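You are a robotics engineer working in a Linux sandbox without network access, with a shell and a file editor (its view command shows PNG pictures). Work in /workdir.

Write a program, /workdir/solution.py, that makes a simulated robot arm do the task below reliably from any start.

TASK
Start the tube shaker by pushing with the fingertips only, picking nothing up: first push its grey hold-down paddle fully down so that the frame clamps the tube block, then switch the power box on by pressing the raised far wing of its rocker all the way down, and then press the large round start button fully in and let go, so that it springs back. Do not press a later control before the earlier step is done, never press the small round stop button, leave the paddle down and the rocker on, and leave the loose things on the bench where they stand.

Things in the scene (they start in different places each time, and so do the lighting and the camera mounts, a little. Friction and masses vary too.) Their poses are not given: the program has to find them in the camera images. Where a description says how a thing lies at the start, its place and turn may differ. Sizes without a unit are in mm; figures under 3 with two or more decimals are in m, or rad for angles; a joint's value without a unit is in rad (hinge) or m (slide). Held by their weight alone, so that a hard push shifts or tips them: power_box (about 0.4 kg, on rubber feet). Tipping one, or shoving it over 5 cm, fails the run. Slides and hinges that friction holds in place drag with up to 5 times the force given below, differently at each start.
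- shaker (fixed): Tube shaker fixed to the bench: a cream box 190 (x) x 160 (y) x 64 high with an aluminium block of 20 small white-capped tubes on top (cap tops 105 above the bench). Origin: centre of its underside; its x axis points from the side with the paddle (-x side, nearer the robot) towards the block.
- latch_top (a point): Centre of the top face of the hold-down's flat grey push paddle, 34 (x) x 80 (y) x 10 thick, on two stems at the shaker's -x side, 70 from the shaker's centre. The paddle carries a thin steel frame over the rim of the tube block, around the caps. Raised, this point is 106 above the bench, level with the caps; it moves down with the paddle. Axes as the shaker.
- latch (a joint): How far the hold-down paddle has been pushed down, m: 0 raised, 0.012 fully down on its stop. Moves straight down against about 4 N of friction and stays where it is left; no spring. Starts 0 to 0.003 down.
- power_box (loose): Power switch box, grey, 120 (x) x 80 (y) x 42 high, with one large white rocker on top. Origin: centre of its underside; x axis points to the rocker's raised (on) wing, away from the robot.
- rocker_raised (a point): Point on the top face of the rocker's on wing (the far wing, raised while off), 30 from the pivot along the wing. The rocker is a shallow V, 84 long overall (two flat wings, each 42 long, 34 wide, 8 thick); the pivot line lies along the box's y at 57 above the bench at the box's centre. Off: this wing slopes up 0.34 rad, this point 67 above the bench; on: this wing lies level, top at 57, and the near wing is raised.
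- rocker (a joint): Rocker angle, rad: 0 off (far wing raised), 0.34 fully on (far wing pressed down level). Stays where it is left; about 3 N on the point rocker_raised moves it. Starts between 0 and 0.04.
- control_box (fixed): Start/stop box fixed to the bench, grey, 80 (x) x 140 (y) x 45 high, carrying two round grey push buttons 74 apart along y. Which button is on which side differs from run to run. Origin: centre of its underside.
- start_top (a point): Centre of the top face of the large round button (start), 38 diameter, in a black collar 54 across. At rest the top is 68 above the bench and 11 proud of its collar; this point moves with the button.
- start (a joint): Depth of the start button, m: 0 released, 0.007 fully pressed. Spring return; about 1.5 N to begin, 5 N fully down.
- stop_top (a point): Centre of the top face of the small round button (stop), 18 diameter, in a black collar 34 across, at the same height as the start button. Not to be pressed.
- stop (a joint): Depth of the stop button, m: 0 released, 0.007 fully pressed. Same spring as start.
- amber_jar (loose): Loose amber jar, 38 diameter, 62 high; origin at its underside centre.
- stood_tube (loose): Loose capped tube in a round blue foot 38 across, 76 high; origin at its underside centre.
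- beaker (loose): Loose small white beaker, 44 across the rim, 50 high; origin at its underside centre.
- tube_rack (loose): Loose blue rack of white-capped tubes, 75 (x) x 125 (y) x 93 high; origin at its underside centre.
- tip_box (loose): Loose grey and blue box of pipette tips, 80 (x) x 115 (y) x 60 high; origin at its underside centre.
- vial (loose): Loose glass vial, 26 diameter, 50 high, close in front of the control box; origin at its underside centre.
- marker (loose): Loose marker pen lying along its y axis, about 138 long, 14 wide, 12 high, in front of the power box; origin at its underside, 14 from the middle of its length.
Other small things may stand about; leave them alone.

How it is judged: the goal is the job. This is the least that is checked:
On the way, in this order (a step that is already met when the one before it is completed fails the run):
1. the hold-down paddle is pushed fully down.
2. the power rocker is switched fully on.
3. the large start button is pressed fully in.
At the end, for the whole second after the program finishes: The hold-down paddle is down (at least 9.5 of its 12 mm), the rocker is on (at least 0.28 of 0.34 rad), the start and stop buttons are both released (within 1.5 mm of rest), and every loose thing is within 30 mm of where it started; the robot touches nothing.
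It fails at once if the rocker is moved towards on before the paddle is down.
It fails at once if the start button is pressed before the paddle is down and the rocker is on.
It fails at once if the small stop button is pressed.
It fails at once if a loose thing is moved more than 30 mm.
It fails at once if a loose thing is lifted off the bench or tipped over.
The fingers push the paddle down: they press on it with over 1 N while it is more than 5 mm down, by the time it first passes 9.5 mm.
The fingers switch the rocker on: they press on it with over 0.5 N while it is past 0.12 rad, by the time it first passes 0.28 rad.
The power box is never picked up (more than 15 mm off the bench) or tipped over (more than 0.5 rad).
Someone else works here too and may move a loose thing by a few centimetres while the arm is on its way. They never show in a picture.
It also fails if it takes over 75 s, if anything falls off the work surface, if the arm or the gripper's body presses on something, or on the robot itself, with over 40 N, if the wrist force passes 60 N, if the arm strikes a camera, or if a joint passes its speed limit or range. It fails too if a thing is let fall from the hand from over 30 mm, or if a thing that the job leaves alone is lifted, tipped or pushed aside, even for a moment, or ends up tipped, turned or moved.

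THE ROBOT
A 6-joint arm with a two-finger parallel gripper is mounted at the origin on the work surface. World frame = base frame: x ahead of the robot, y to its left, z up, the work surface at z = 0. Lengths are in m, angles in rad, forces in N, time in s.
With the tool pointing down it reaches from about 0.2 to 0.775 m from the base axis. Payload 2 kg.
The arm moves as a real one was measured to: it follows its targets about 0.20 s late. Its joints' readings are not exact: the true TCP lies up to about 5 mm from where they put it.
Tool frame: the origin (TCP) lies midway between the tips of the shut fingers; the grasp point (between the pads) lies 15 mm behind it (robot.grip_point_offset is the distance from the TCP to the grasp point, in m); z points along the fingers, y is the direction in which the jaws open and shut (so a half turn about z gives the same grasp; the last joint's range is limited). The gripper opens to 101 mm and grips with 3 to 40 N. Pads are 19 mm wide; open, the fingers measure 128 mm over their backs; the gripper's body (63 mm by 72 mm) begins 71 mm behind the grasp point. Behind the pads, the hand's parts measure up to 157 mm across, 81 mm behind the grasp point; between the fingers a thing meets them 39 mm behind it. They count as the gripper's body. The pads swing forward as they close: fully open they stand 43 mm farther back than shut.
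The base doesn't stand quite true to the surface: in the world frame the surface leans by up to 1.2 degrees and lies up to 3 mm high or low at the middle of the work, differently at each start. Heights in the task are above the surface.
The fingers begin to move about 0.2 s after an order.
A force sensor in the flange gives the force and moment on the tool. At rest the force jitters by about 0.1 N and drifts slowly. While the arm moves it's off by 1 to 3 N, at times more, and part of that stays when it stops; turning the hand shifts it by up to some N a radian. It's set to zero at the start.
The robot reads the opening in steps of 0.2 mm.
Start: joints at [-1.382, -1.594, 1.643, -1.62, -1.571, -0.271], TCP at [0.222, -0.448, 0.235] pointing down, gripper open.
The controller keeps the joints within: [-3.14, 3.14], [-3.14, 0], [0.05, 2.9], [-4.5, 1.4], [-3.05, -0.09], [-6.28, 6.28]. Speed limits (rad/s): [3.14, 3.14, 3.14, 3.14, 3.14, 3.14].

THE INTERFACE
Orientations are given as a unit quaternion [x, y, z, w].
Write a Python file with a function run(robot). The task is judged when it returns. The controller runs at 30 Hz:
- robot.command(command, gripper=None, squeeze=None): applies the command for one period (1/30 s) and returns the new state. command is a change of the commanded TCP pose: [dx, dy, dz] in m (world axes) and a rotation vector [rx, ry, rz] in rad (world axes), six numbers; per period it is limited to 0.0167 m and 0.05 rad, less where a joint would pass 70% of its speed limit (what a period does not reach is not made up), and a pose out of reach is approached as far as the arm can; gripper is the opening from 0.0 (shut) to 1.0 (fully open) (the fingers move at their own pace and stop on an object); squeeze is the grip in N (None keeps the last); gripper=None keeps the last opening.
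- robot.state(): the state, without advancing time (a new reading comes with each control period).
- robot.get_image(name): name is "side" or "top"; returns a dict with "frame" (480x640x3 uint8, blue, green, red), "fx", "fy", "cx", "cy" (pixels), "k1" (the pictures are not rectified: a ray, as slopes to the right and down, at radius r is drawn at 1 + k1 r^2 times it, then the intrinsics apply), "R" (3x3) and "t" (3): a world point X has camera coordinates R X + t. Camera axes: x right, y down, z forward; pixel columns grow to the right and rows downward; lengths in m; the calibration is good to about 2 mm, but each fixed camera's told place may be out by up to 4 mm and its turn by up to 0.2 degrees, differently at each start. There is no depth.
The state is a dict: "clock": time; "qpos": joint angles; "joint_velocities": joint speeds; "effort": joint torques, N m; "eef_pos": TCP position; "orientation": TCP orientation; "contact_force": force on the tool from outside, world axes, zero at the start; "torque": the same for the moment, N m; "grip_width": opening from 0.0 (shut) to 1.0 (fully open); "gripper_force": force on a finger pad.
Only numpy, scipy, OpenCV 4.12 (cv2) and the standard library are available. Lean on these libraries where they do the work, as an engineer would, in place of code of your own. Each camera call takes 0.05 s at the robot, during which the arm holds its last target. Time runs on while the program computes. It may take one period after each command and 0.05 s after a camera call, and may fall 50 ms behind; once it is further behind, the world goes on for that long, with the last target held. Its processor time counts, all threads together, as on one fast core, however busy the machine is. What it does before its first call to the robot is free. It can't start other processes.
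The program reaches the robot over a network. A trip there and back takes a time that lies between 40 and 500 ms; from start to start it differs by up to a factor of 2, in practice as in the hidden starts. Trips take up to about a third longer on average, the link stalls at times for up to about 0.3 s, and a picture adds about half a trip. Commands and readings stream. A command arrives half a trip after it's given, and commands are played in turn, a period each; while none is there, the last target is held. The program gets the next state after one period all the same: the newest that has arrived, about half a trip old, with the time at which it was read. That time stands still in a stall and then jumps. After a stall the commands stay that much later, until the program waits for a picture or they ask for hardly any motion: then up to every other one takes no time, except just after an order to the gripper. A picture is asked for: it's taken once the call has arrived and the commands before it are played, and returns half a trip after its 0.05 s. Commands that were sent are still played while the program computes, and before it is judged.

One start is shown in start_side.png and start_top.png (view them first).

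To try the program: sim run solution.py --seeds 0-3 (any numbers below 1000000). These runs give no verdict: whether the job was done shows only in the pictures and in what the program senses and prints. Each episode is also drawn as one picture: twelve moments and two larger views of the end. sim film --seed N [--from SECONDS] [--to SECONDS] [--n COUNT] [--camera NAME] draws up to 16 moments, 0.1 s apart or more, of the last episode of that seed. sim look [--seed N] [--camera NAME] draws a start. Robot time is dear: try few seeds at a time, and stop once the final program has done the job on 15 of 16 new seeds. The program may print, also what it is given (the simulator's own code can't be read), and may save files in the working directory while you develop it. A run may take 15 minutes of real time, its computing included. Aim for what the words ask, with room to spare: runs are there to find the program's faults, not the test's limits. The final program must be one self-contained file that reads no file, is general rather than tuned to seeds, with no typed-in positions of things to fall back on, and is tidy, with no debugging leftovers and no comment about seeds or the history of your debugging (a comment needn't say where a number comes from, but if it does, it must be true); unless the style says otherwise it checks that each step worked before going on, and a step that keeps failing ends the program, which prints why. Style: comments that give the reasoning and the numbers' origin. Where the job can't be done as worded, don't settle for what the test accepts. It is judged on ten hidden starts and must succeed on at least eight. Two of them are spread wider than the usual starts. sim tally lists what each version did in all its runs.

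View /workdir/start_side.png

View /workdir/start_top.png

```bash
cd /workdir; ls -la; sim --help; nproc; python3 -c "import cv2,scipy,numpy;print(cv2.__version__,scipy.__version__,numpy.__version__)"
```

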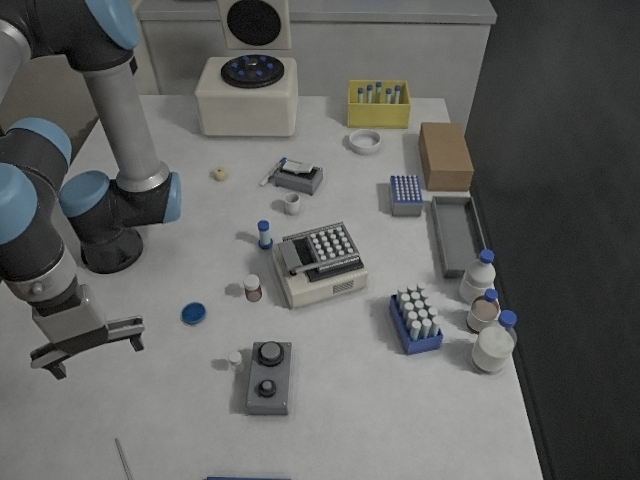

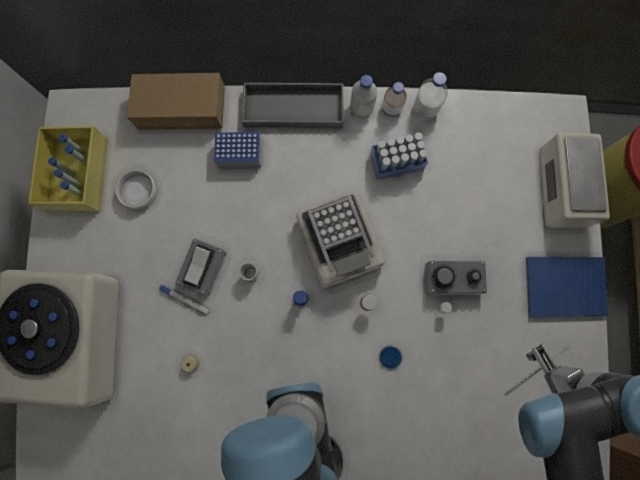

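```text
total 792
drwxr-xr-x  3 agent agent   4096 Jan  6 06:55 .
drwxr-xr-x 23 root  root    4096 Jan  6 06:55 ..
drwxr-xr-x  2 agent agent   4096 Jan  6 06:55 pics
-rw-r--r--  1 agent agent 399211 Jan  1  1970 start_side.png
-rw-r--r--  1 agent agent 396742 Jan  1  1970 start_top.png
usage: sim [-h] {run,look,film,tally} ...

positional arguments:
  {run,look,film,tally}

options:
  -h, --help            show this help message and exit
4
4.12.0 1.16.1 2.3.5
```

```bash
cd /workdir; sim run --help; sim look --help; sim film --help; ls pics; for s in 0 1 2 3; do sim look --seed $s; done; ls pics
```

```text
usage: sim run [-h] [--seeds SEEDS] [--film] program

positional arguments:
  program

options:
  -h, --help     show this help message and exit
  --seeds SEEDS
  --film
usage: sim look [-h] [--seed SEED] [--camera CAMERA]

options:
  -h, --help       show this help message and exit
  --seed SEED
  --camera CAMERA
usage: sim film [-h] [--seed SEED] [--from START] [--to STOP] [--n N]
                [--camera CAMERA]

options:
  -h, --help       show this help message and exit
  --seed SEED
  --from START
  --to STOP
  --n N
  --camera CAMERA
picture: /workdir/pics/look_1.png
picture: /workdir/pics/look_2.png
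picture: /workdir/pics/look_3.png
picture: /workdir/pics/look_4.png
look_1.png
look_2.png
look_3.png
look_4.png
```

View /workdir/pics/look_1.png

View /workdir/pics/look_2.png

View /workdir/pics/look_3.png

View /workdir/pics/look_4.png

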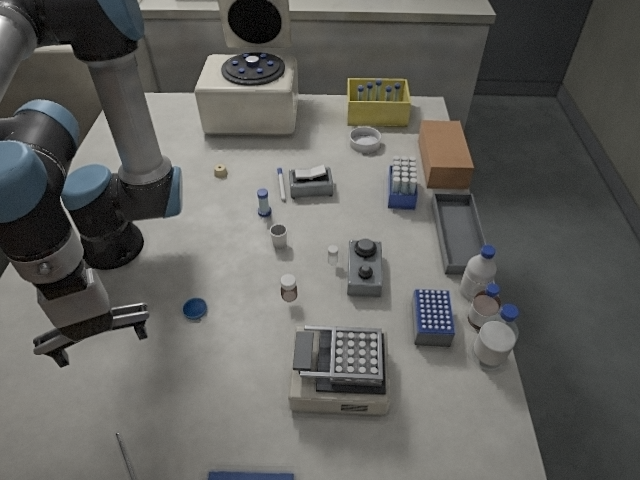

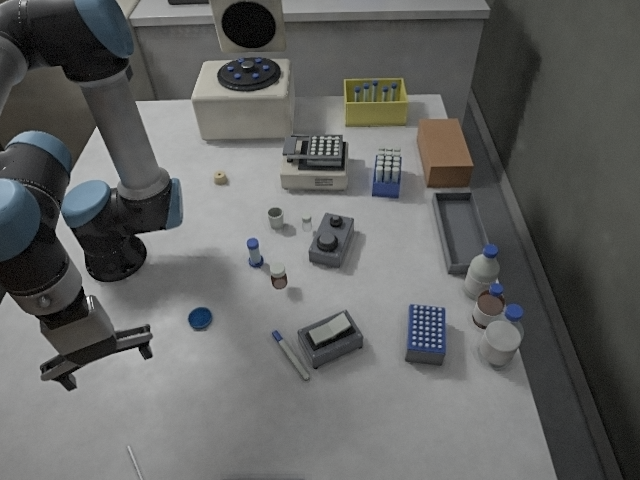

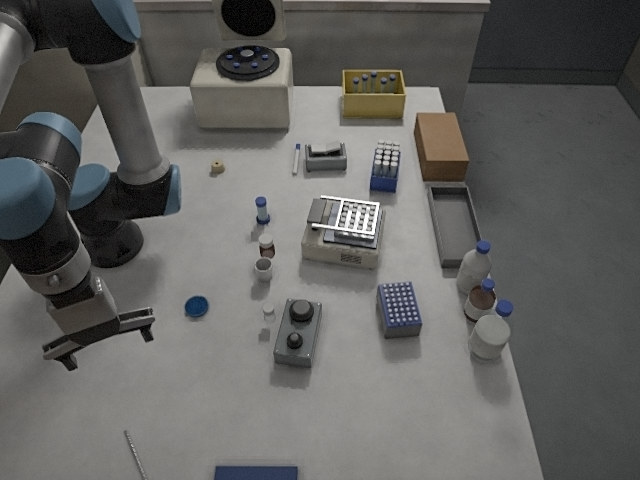

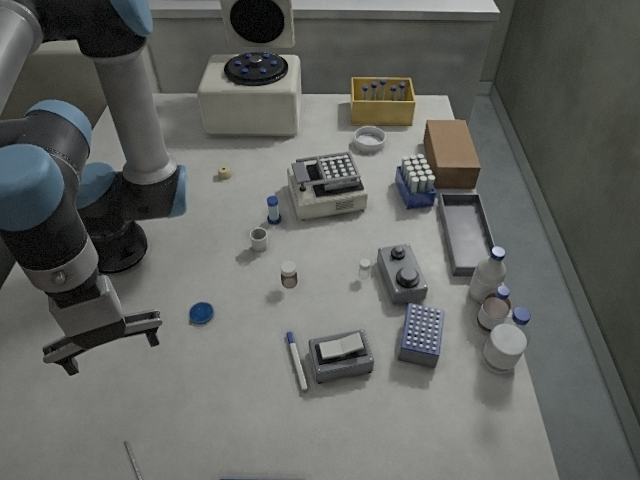

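```bash
cd /workdir; mkdir -p data; cat > grab.py <<'E'
import pickle,time,os
def run(robot):
    d={'s':robot.state()}
    for n in ('top','side'):
        d[n]=[robot.get_image(n) for _ in range(2)]
    d['s2']=robot.state()
    k=len(os.listdir('data'))
    pickle.dump(d,open('data/g_%d.pkl'%time.time_ns(),'wb'))
    print(d['s']['clock'],d['s2']['clock'],{k:v for k,v in d['top'][0].items() if k!='frame'},{k:v for k,v in d['side'][0].items() if k!='frame'},d['s'],[a for a in dir(robot) if a[0]!='_'])
E
time sim run grab.py --seeds 0-1; ls data; sim tally
```

```text
seed 0: ran (3.17 s)
  peaks (forces smoothed over 0.04 s; joint_speed as a share of its limit): {'wrist_N': 0.02, 'joint_speed': 0.0}
  printed:
    0.0 1.7333 {'fx': 500.5004995256309, 'fy': 500.5004995256309, 'cx': 324.1605150220196, 'cy': 233.64617244571554, 'k1': -0.13579656235674012, 'R': array([[-0.02439163, -0.99961617, -0.01313642],
           [-0.97846695,  0.02656545, -0.20468685],
           [ 0.20495726,  0.0078609 , -0.97873936]]), 't': array([-0.01492905,  0.5538918 ,  1.11917658])} {'fx': 483.72656433920525, 'fy': 483.72656433920525, 'cx': 329.40218257207187, 'cy': 234.059164731237, 'k1': -0.046140271161209424, 'R': array([[ 0.99987475,  0.01444037,  0.00647826],
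           [ 0.01487882, -0.71808455, -0.69579681],
           [-0.00539562,  0.69580604, -0.71820947]]), 't': array([-0.54915098,  0.03541433,  1.22408541])} {'clock': 0.0, 'qpos': array([-1.382304, -1.5939  ,  1.6434  , -1.6203  , -1.5708  , -0.271308]), 'joint_velocities': array([ 0.00014359, -0.00085069, -0.00129133, -0.00087763, -0.00139088,
            0.00016579]), 'effort': array([-2.01373788e-01, -2.10559452e+01, -2.25446873e+01, -2.42491045e+00,
           -1.44041808e-02,  1.99582956e-03]), 'eef_pos': array([ 0.22188596, -0.44806245,  0.23499387]), 'orientation': array([ 8.49637917e-01, -5.27366485e-01, -1.07519839e-07,  2.59512184e-06]), 'contact_force': array([0., 0., 0.]), 'torque': array([-6.01590081e-05, -8.46456464e-04,  5.12030318e-04]), 'gripper_force': 0.0, 'grip_width': 1.0000000000000002} ['MotionError', 'command', 'get_image', 'grip_point_offset', 'state']
seed 1: ran (3.06 s)
  peaks (forces smoothed over 0.04 s; joint_speed as a share of its limit): {'wrist_N': 0.03, 'joint_speed': 0.0}
  printed:
    0.0 1.5833 {'fx': 500.5004995256309, 'fy': 500.5004995256309, 'cx': 324.1605150220196, 'cy': 233.64617244571554, 'k1': -0.13579656235674012, 'R': array([[-0.04056038, -0.99915657, -0.00640396],
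           [-0.97961527,  0.0410275 , -0.19664857],
           [ 0.19674545, -0.00170272, -0.98045312]]), 't': array([0.00695286, 0.55359474, 1.14583295])} {'fx': 483.72656433920525, 'fy': 483.72656433920525, 'cx': 329.40218257207187, 'cy': 234.059164731237, 'k1': -0.046140271161209424, 'R': array([[ 0.99930221, -0.01044543, -0.03586063],
           [-0.03202433, -0.73373883, -0.67867648],
           [-0.01922326,  0.67935132, -0.73356135]]), 't': array([-0.54433046,  0.06649741,  1.23024314])} {'clock': 0.0, 'qpos': array([-1.382304, -1.5939  ,  1.6434  , -1.6203  , -1.5708  , -0.271296]), 'joint_velocities': array([-8.92819717e-05,  4.27698087e-04, -1.46855100e-03, -1.27226190e-04,
            1.75487253e-03,  1.37140280e-03]), 'effort': array([ 3.36224637e-01, -2.14383454e+01, -2.25150901e+01, -2.40843129e+00,
            2.21382258e-02,  4.60716620e-03]), 'eef_pos': array([ 0.22188596, -0.44806245,  0.23499387]), 'orientation': array([ 8.49634753e-01, -5.27371583e-01, -1.07504269e-07,  2.59512248e-06]), 'contact_force': array([0., 0., 0.]), 'torque': array([0.00981091, 0.00654023, 0.00369686]), 'gripper_force': 0.0, 'grip_width': 1.0000000000000002} ['MotionError', 'command', 'get_image', 'grip_point_offset', 'state']
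2 run
g_1799218560552741399.pkl
g_1799218560739346858.pkl
version 1, grab.py: 2 runs, on seeds 0-1; peak wrist force 0 N, highest fall 0 mm, largest shift of a thing to be left alone 0 mm
The program as it stands hasn't run.

real	0m3.549s
user	0m0.027s
sys	0m0.000s
```

```bash
cd /workdir; sed -i '/print/d' grab.py; sim run grab.py --seeds 2-19 | grep -c ran; cat > lib0.py <<'E'
import pickle,glob,numpy as np,cv2
D=[pickle.load(open(f,'rb')) for f in sorted(glob.glob('data/g_*.pkl'))]
def proj(c,X):
    P=np.asarray(X)@c['R'].T+c['t']; u=P[...,:2]/P[...,2:]
    u=u*(1+c['k1']*(u**2).sum(-1,keepdims=True))
    return u*[c['fx'],c['fy']]+[c['cx'],c['cy']]
def ortho(c,z,x0=.2,x1=.85,y0=-.5,y1=.5,r=.002,f=None):
    xs=np.arange(x1,x0,-r);ys=np.arange(y1,y0,-r)
    X,Y=np.meshgrid(xs,ys,indexing='ij')
    p=proj(c,np.stack([X,Y,X*0+z],-1)).astype('f4')
    return cv2.remap(c['frame'] if f is None else f,p[...,0],p[...,1],cv2.INTER_CUBIC)
E
python3 -c "
from lib0 import *
print(len(D))
o=[ortho(d['top'][0],.05) for d in D]
cv2.imwrite('m.png',np.vstack([np.hstack(o[i:i+4]) for i in range(0,20,4)]))
for d in D[:6]:
  for n in('top','side'):
    c=d[n][0];print(n,-c['R'].T@c['t'],(d[n][0]['frame'].astype(float)-d[n][1]['frame']).std()/1.414)
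"
```

View /workdir/m.png

```text
18
20
top [ 0.31715445 -0.01381458  1.23234363] 1.7915589991693772
side [ 0.56972946 -0.79266134  0.92806901] 2.0101500548487707
top [ 0.31221731 -0.03843544  1.20856042] 1.7196449850794822
side [ 0.55515998 -0.8183656   0.90734845] 2.0037115432708097
top [ 0.30211209 -0.01433396  1.23042057] 1.9080957094610482
side [ 0.54676284 -0.80406872  0.93772357] 1.9985958332977496
top [ 0.29529949 -0.02125343  1.22604433] 1.739749434823584
side [ 0.51637583 -0.79151546  0.9062119 ] 1.9614295674189963
top [ 0.31194277 -0.02361462  1.23866166] 1.7266724752300133
side [ 0.58120068 -0.81679612  0.94759121] 1.8234204356742159
top [ 0.30613406 -0.02362712  1.21924794] 1.9525848217600046
side [ 0.53882591 -0.81268558  0.91764845] 1.9586484710182128
```

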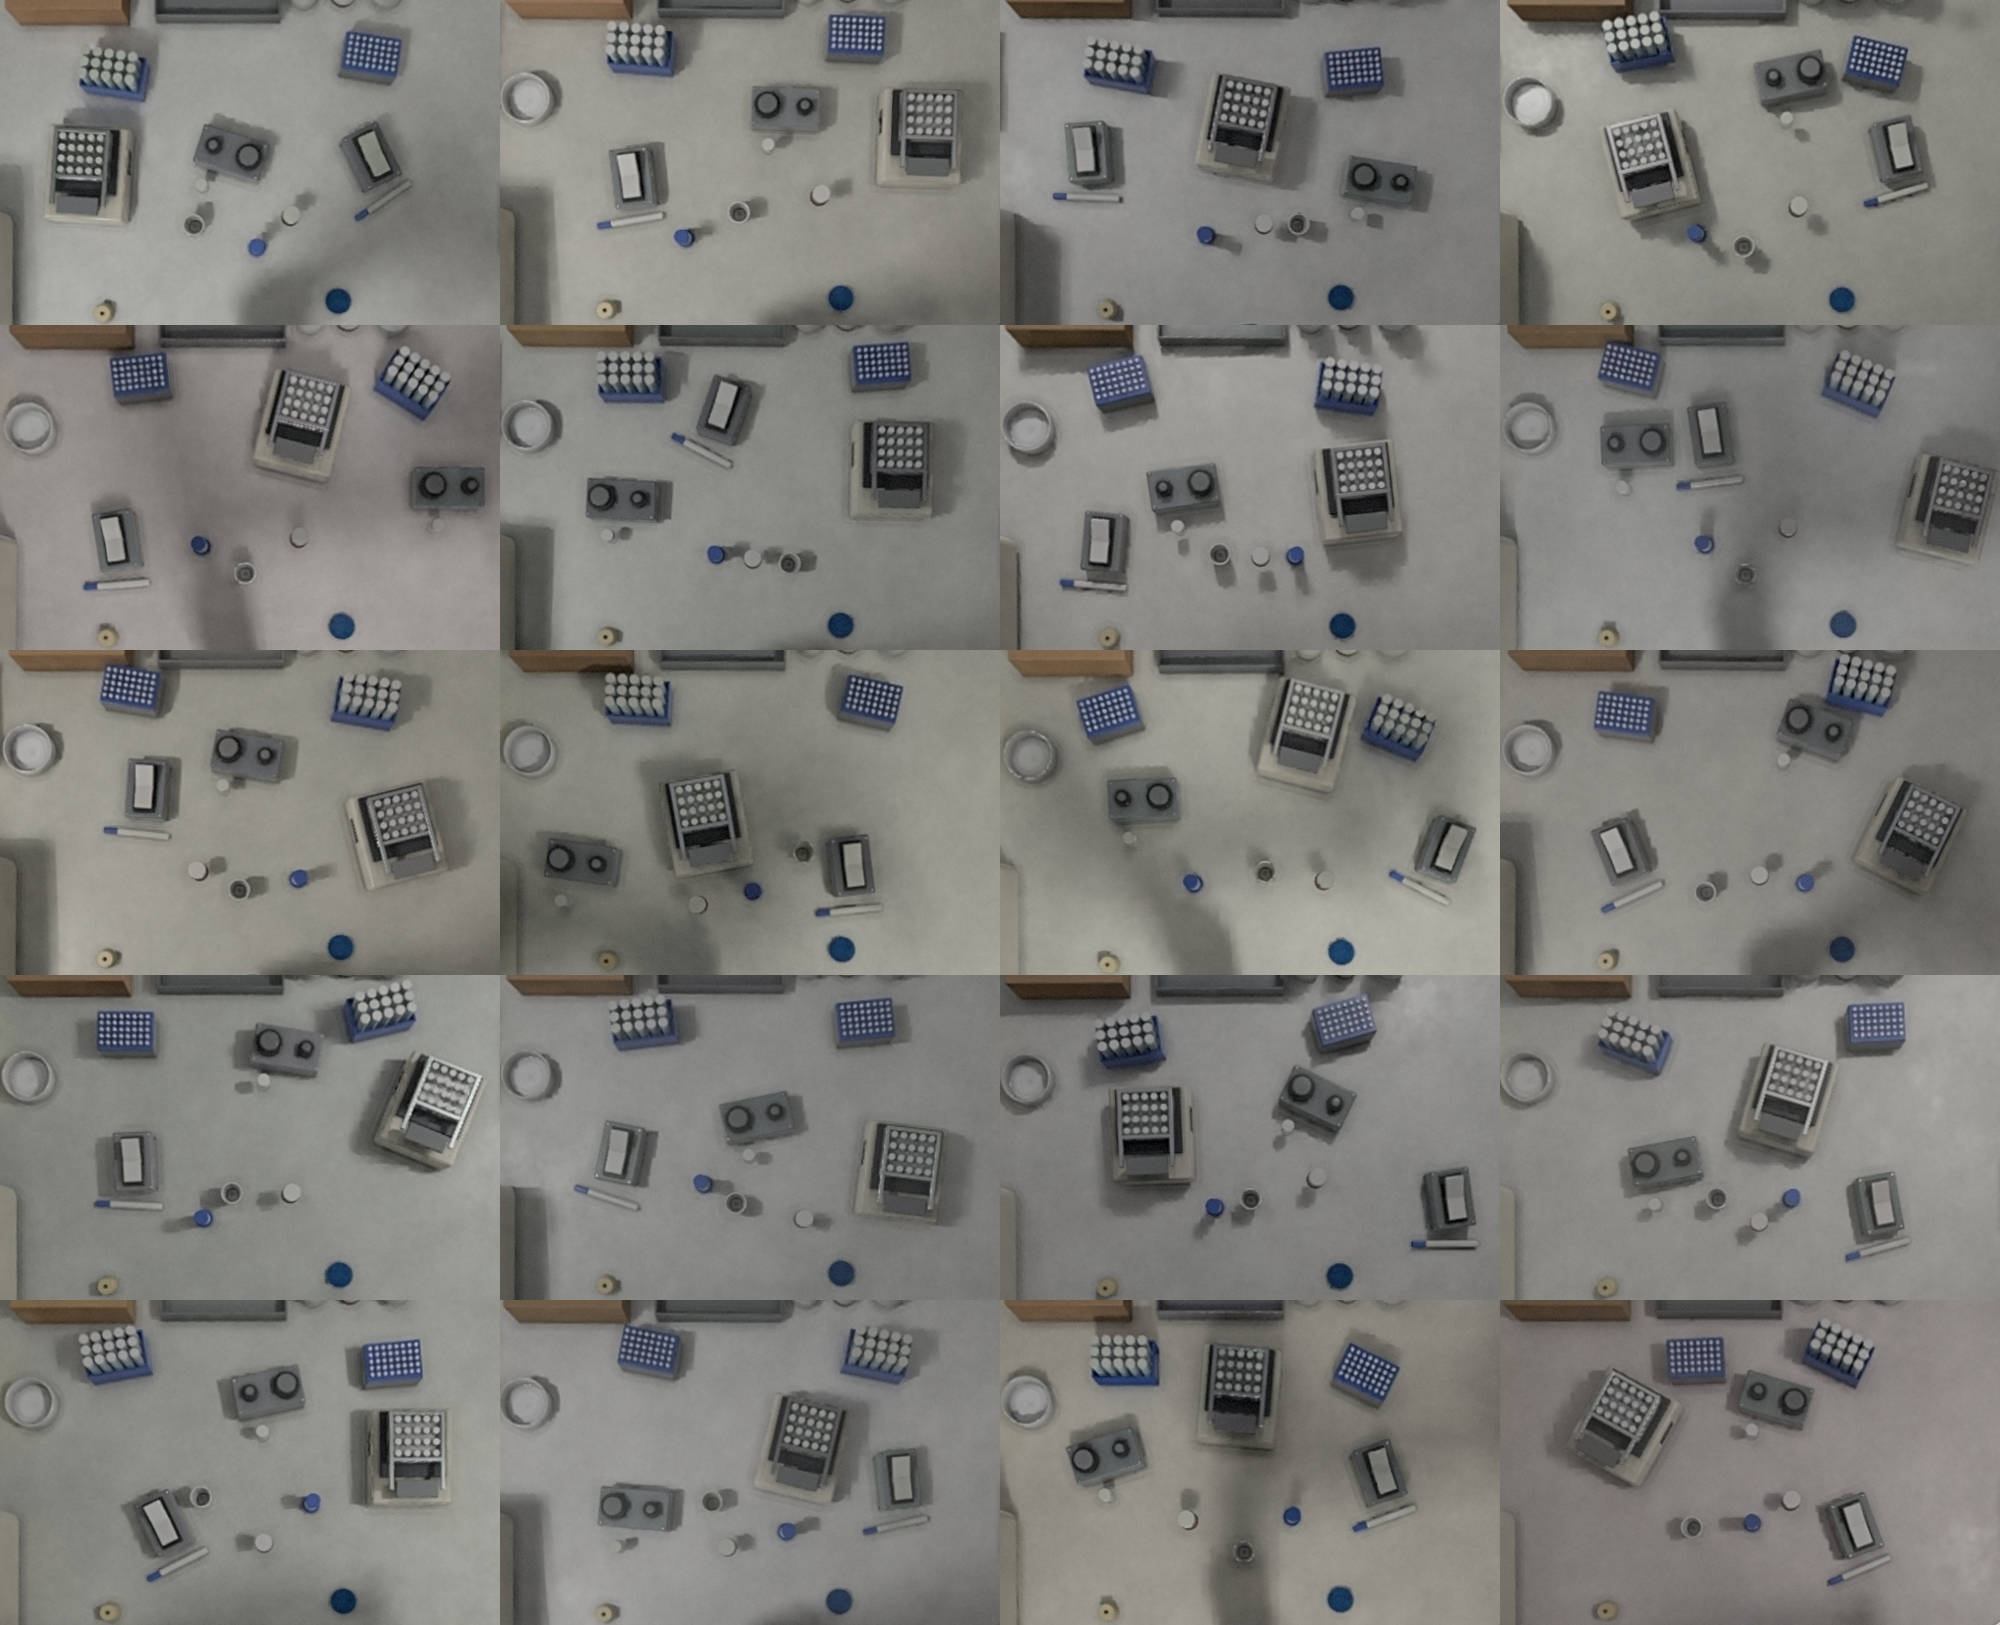

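```bash
cd /workdir; python3 -c "
from lib0 import *
def at(i,px,py): return (0.85-(py-325*(i//4))*.002, .5-(px-500*(i%4))*.002)
items=[(2,1243,125,.105),(2,1088,152,.06),(2,1382,180,.06),(6,1360,490,.105),(6,1102,543,.06),(6,1183,487,.06)]
rows=[]
for n in ('top','side'):
  r=[]
  for i,px,py,z in items:
    x,y=at(i,px,py); c=D[i][n][0]; f=((c['frame'].astype('f4')+D[i][n][1]['frame'])/2)
    u,v=proj(c,[x,y,.05]).astype(int)
    r.append(cv2.resize(np.clip(f[v-55:v+55,u-55:u+55]*1.4,0,255).astype('u1'),None,fx=6,fy=6,interpolation=cv2.INTER_CUBIC))
  rows+= [np.hstack(r[:3]),np.hstack(r[3:])]
cv2.imwrite('m.png',np.vstack(rows[:2]));cv2.imwrite('m2.png',np.vstack(rows[2:]))
"
```

View /workdir/m.png

View /workdir/m2.png

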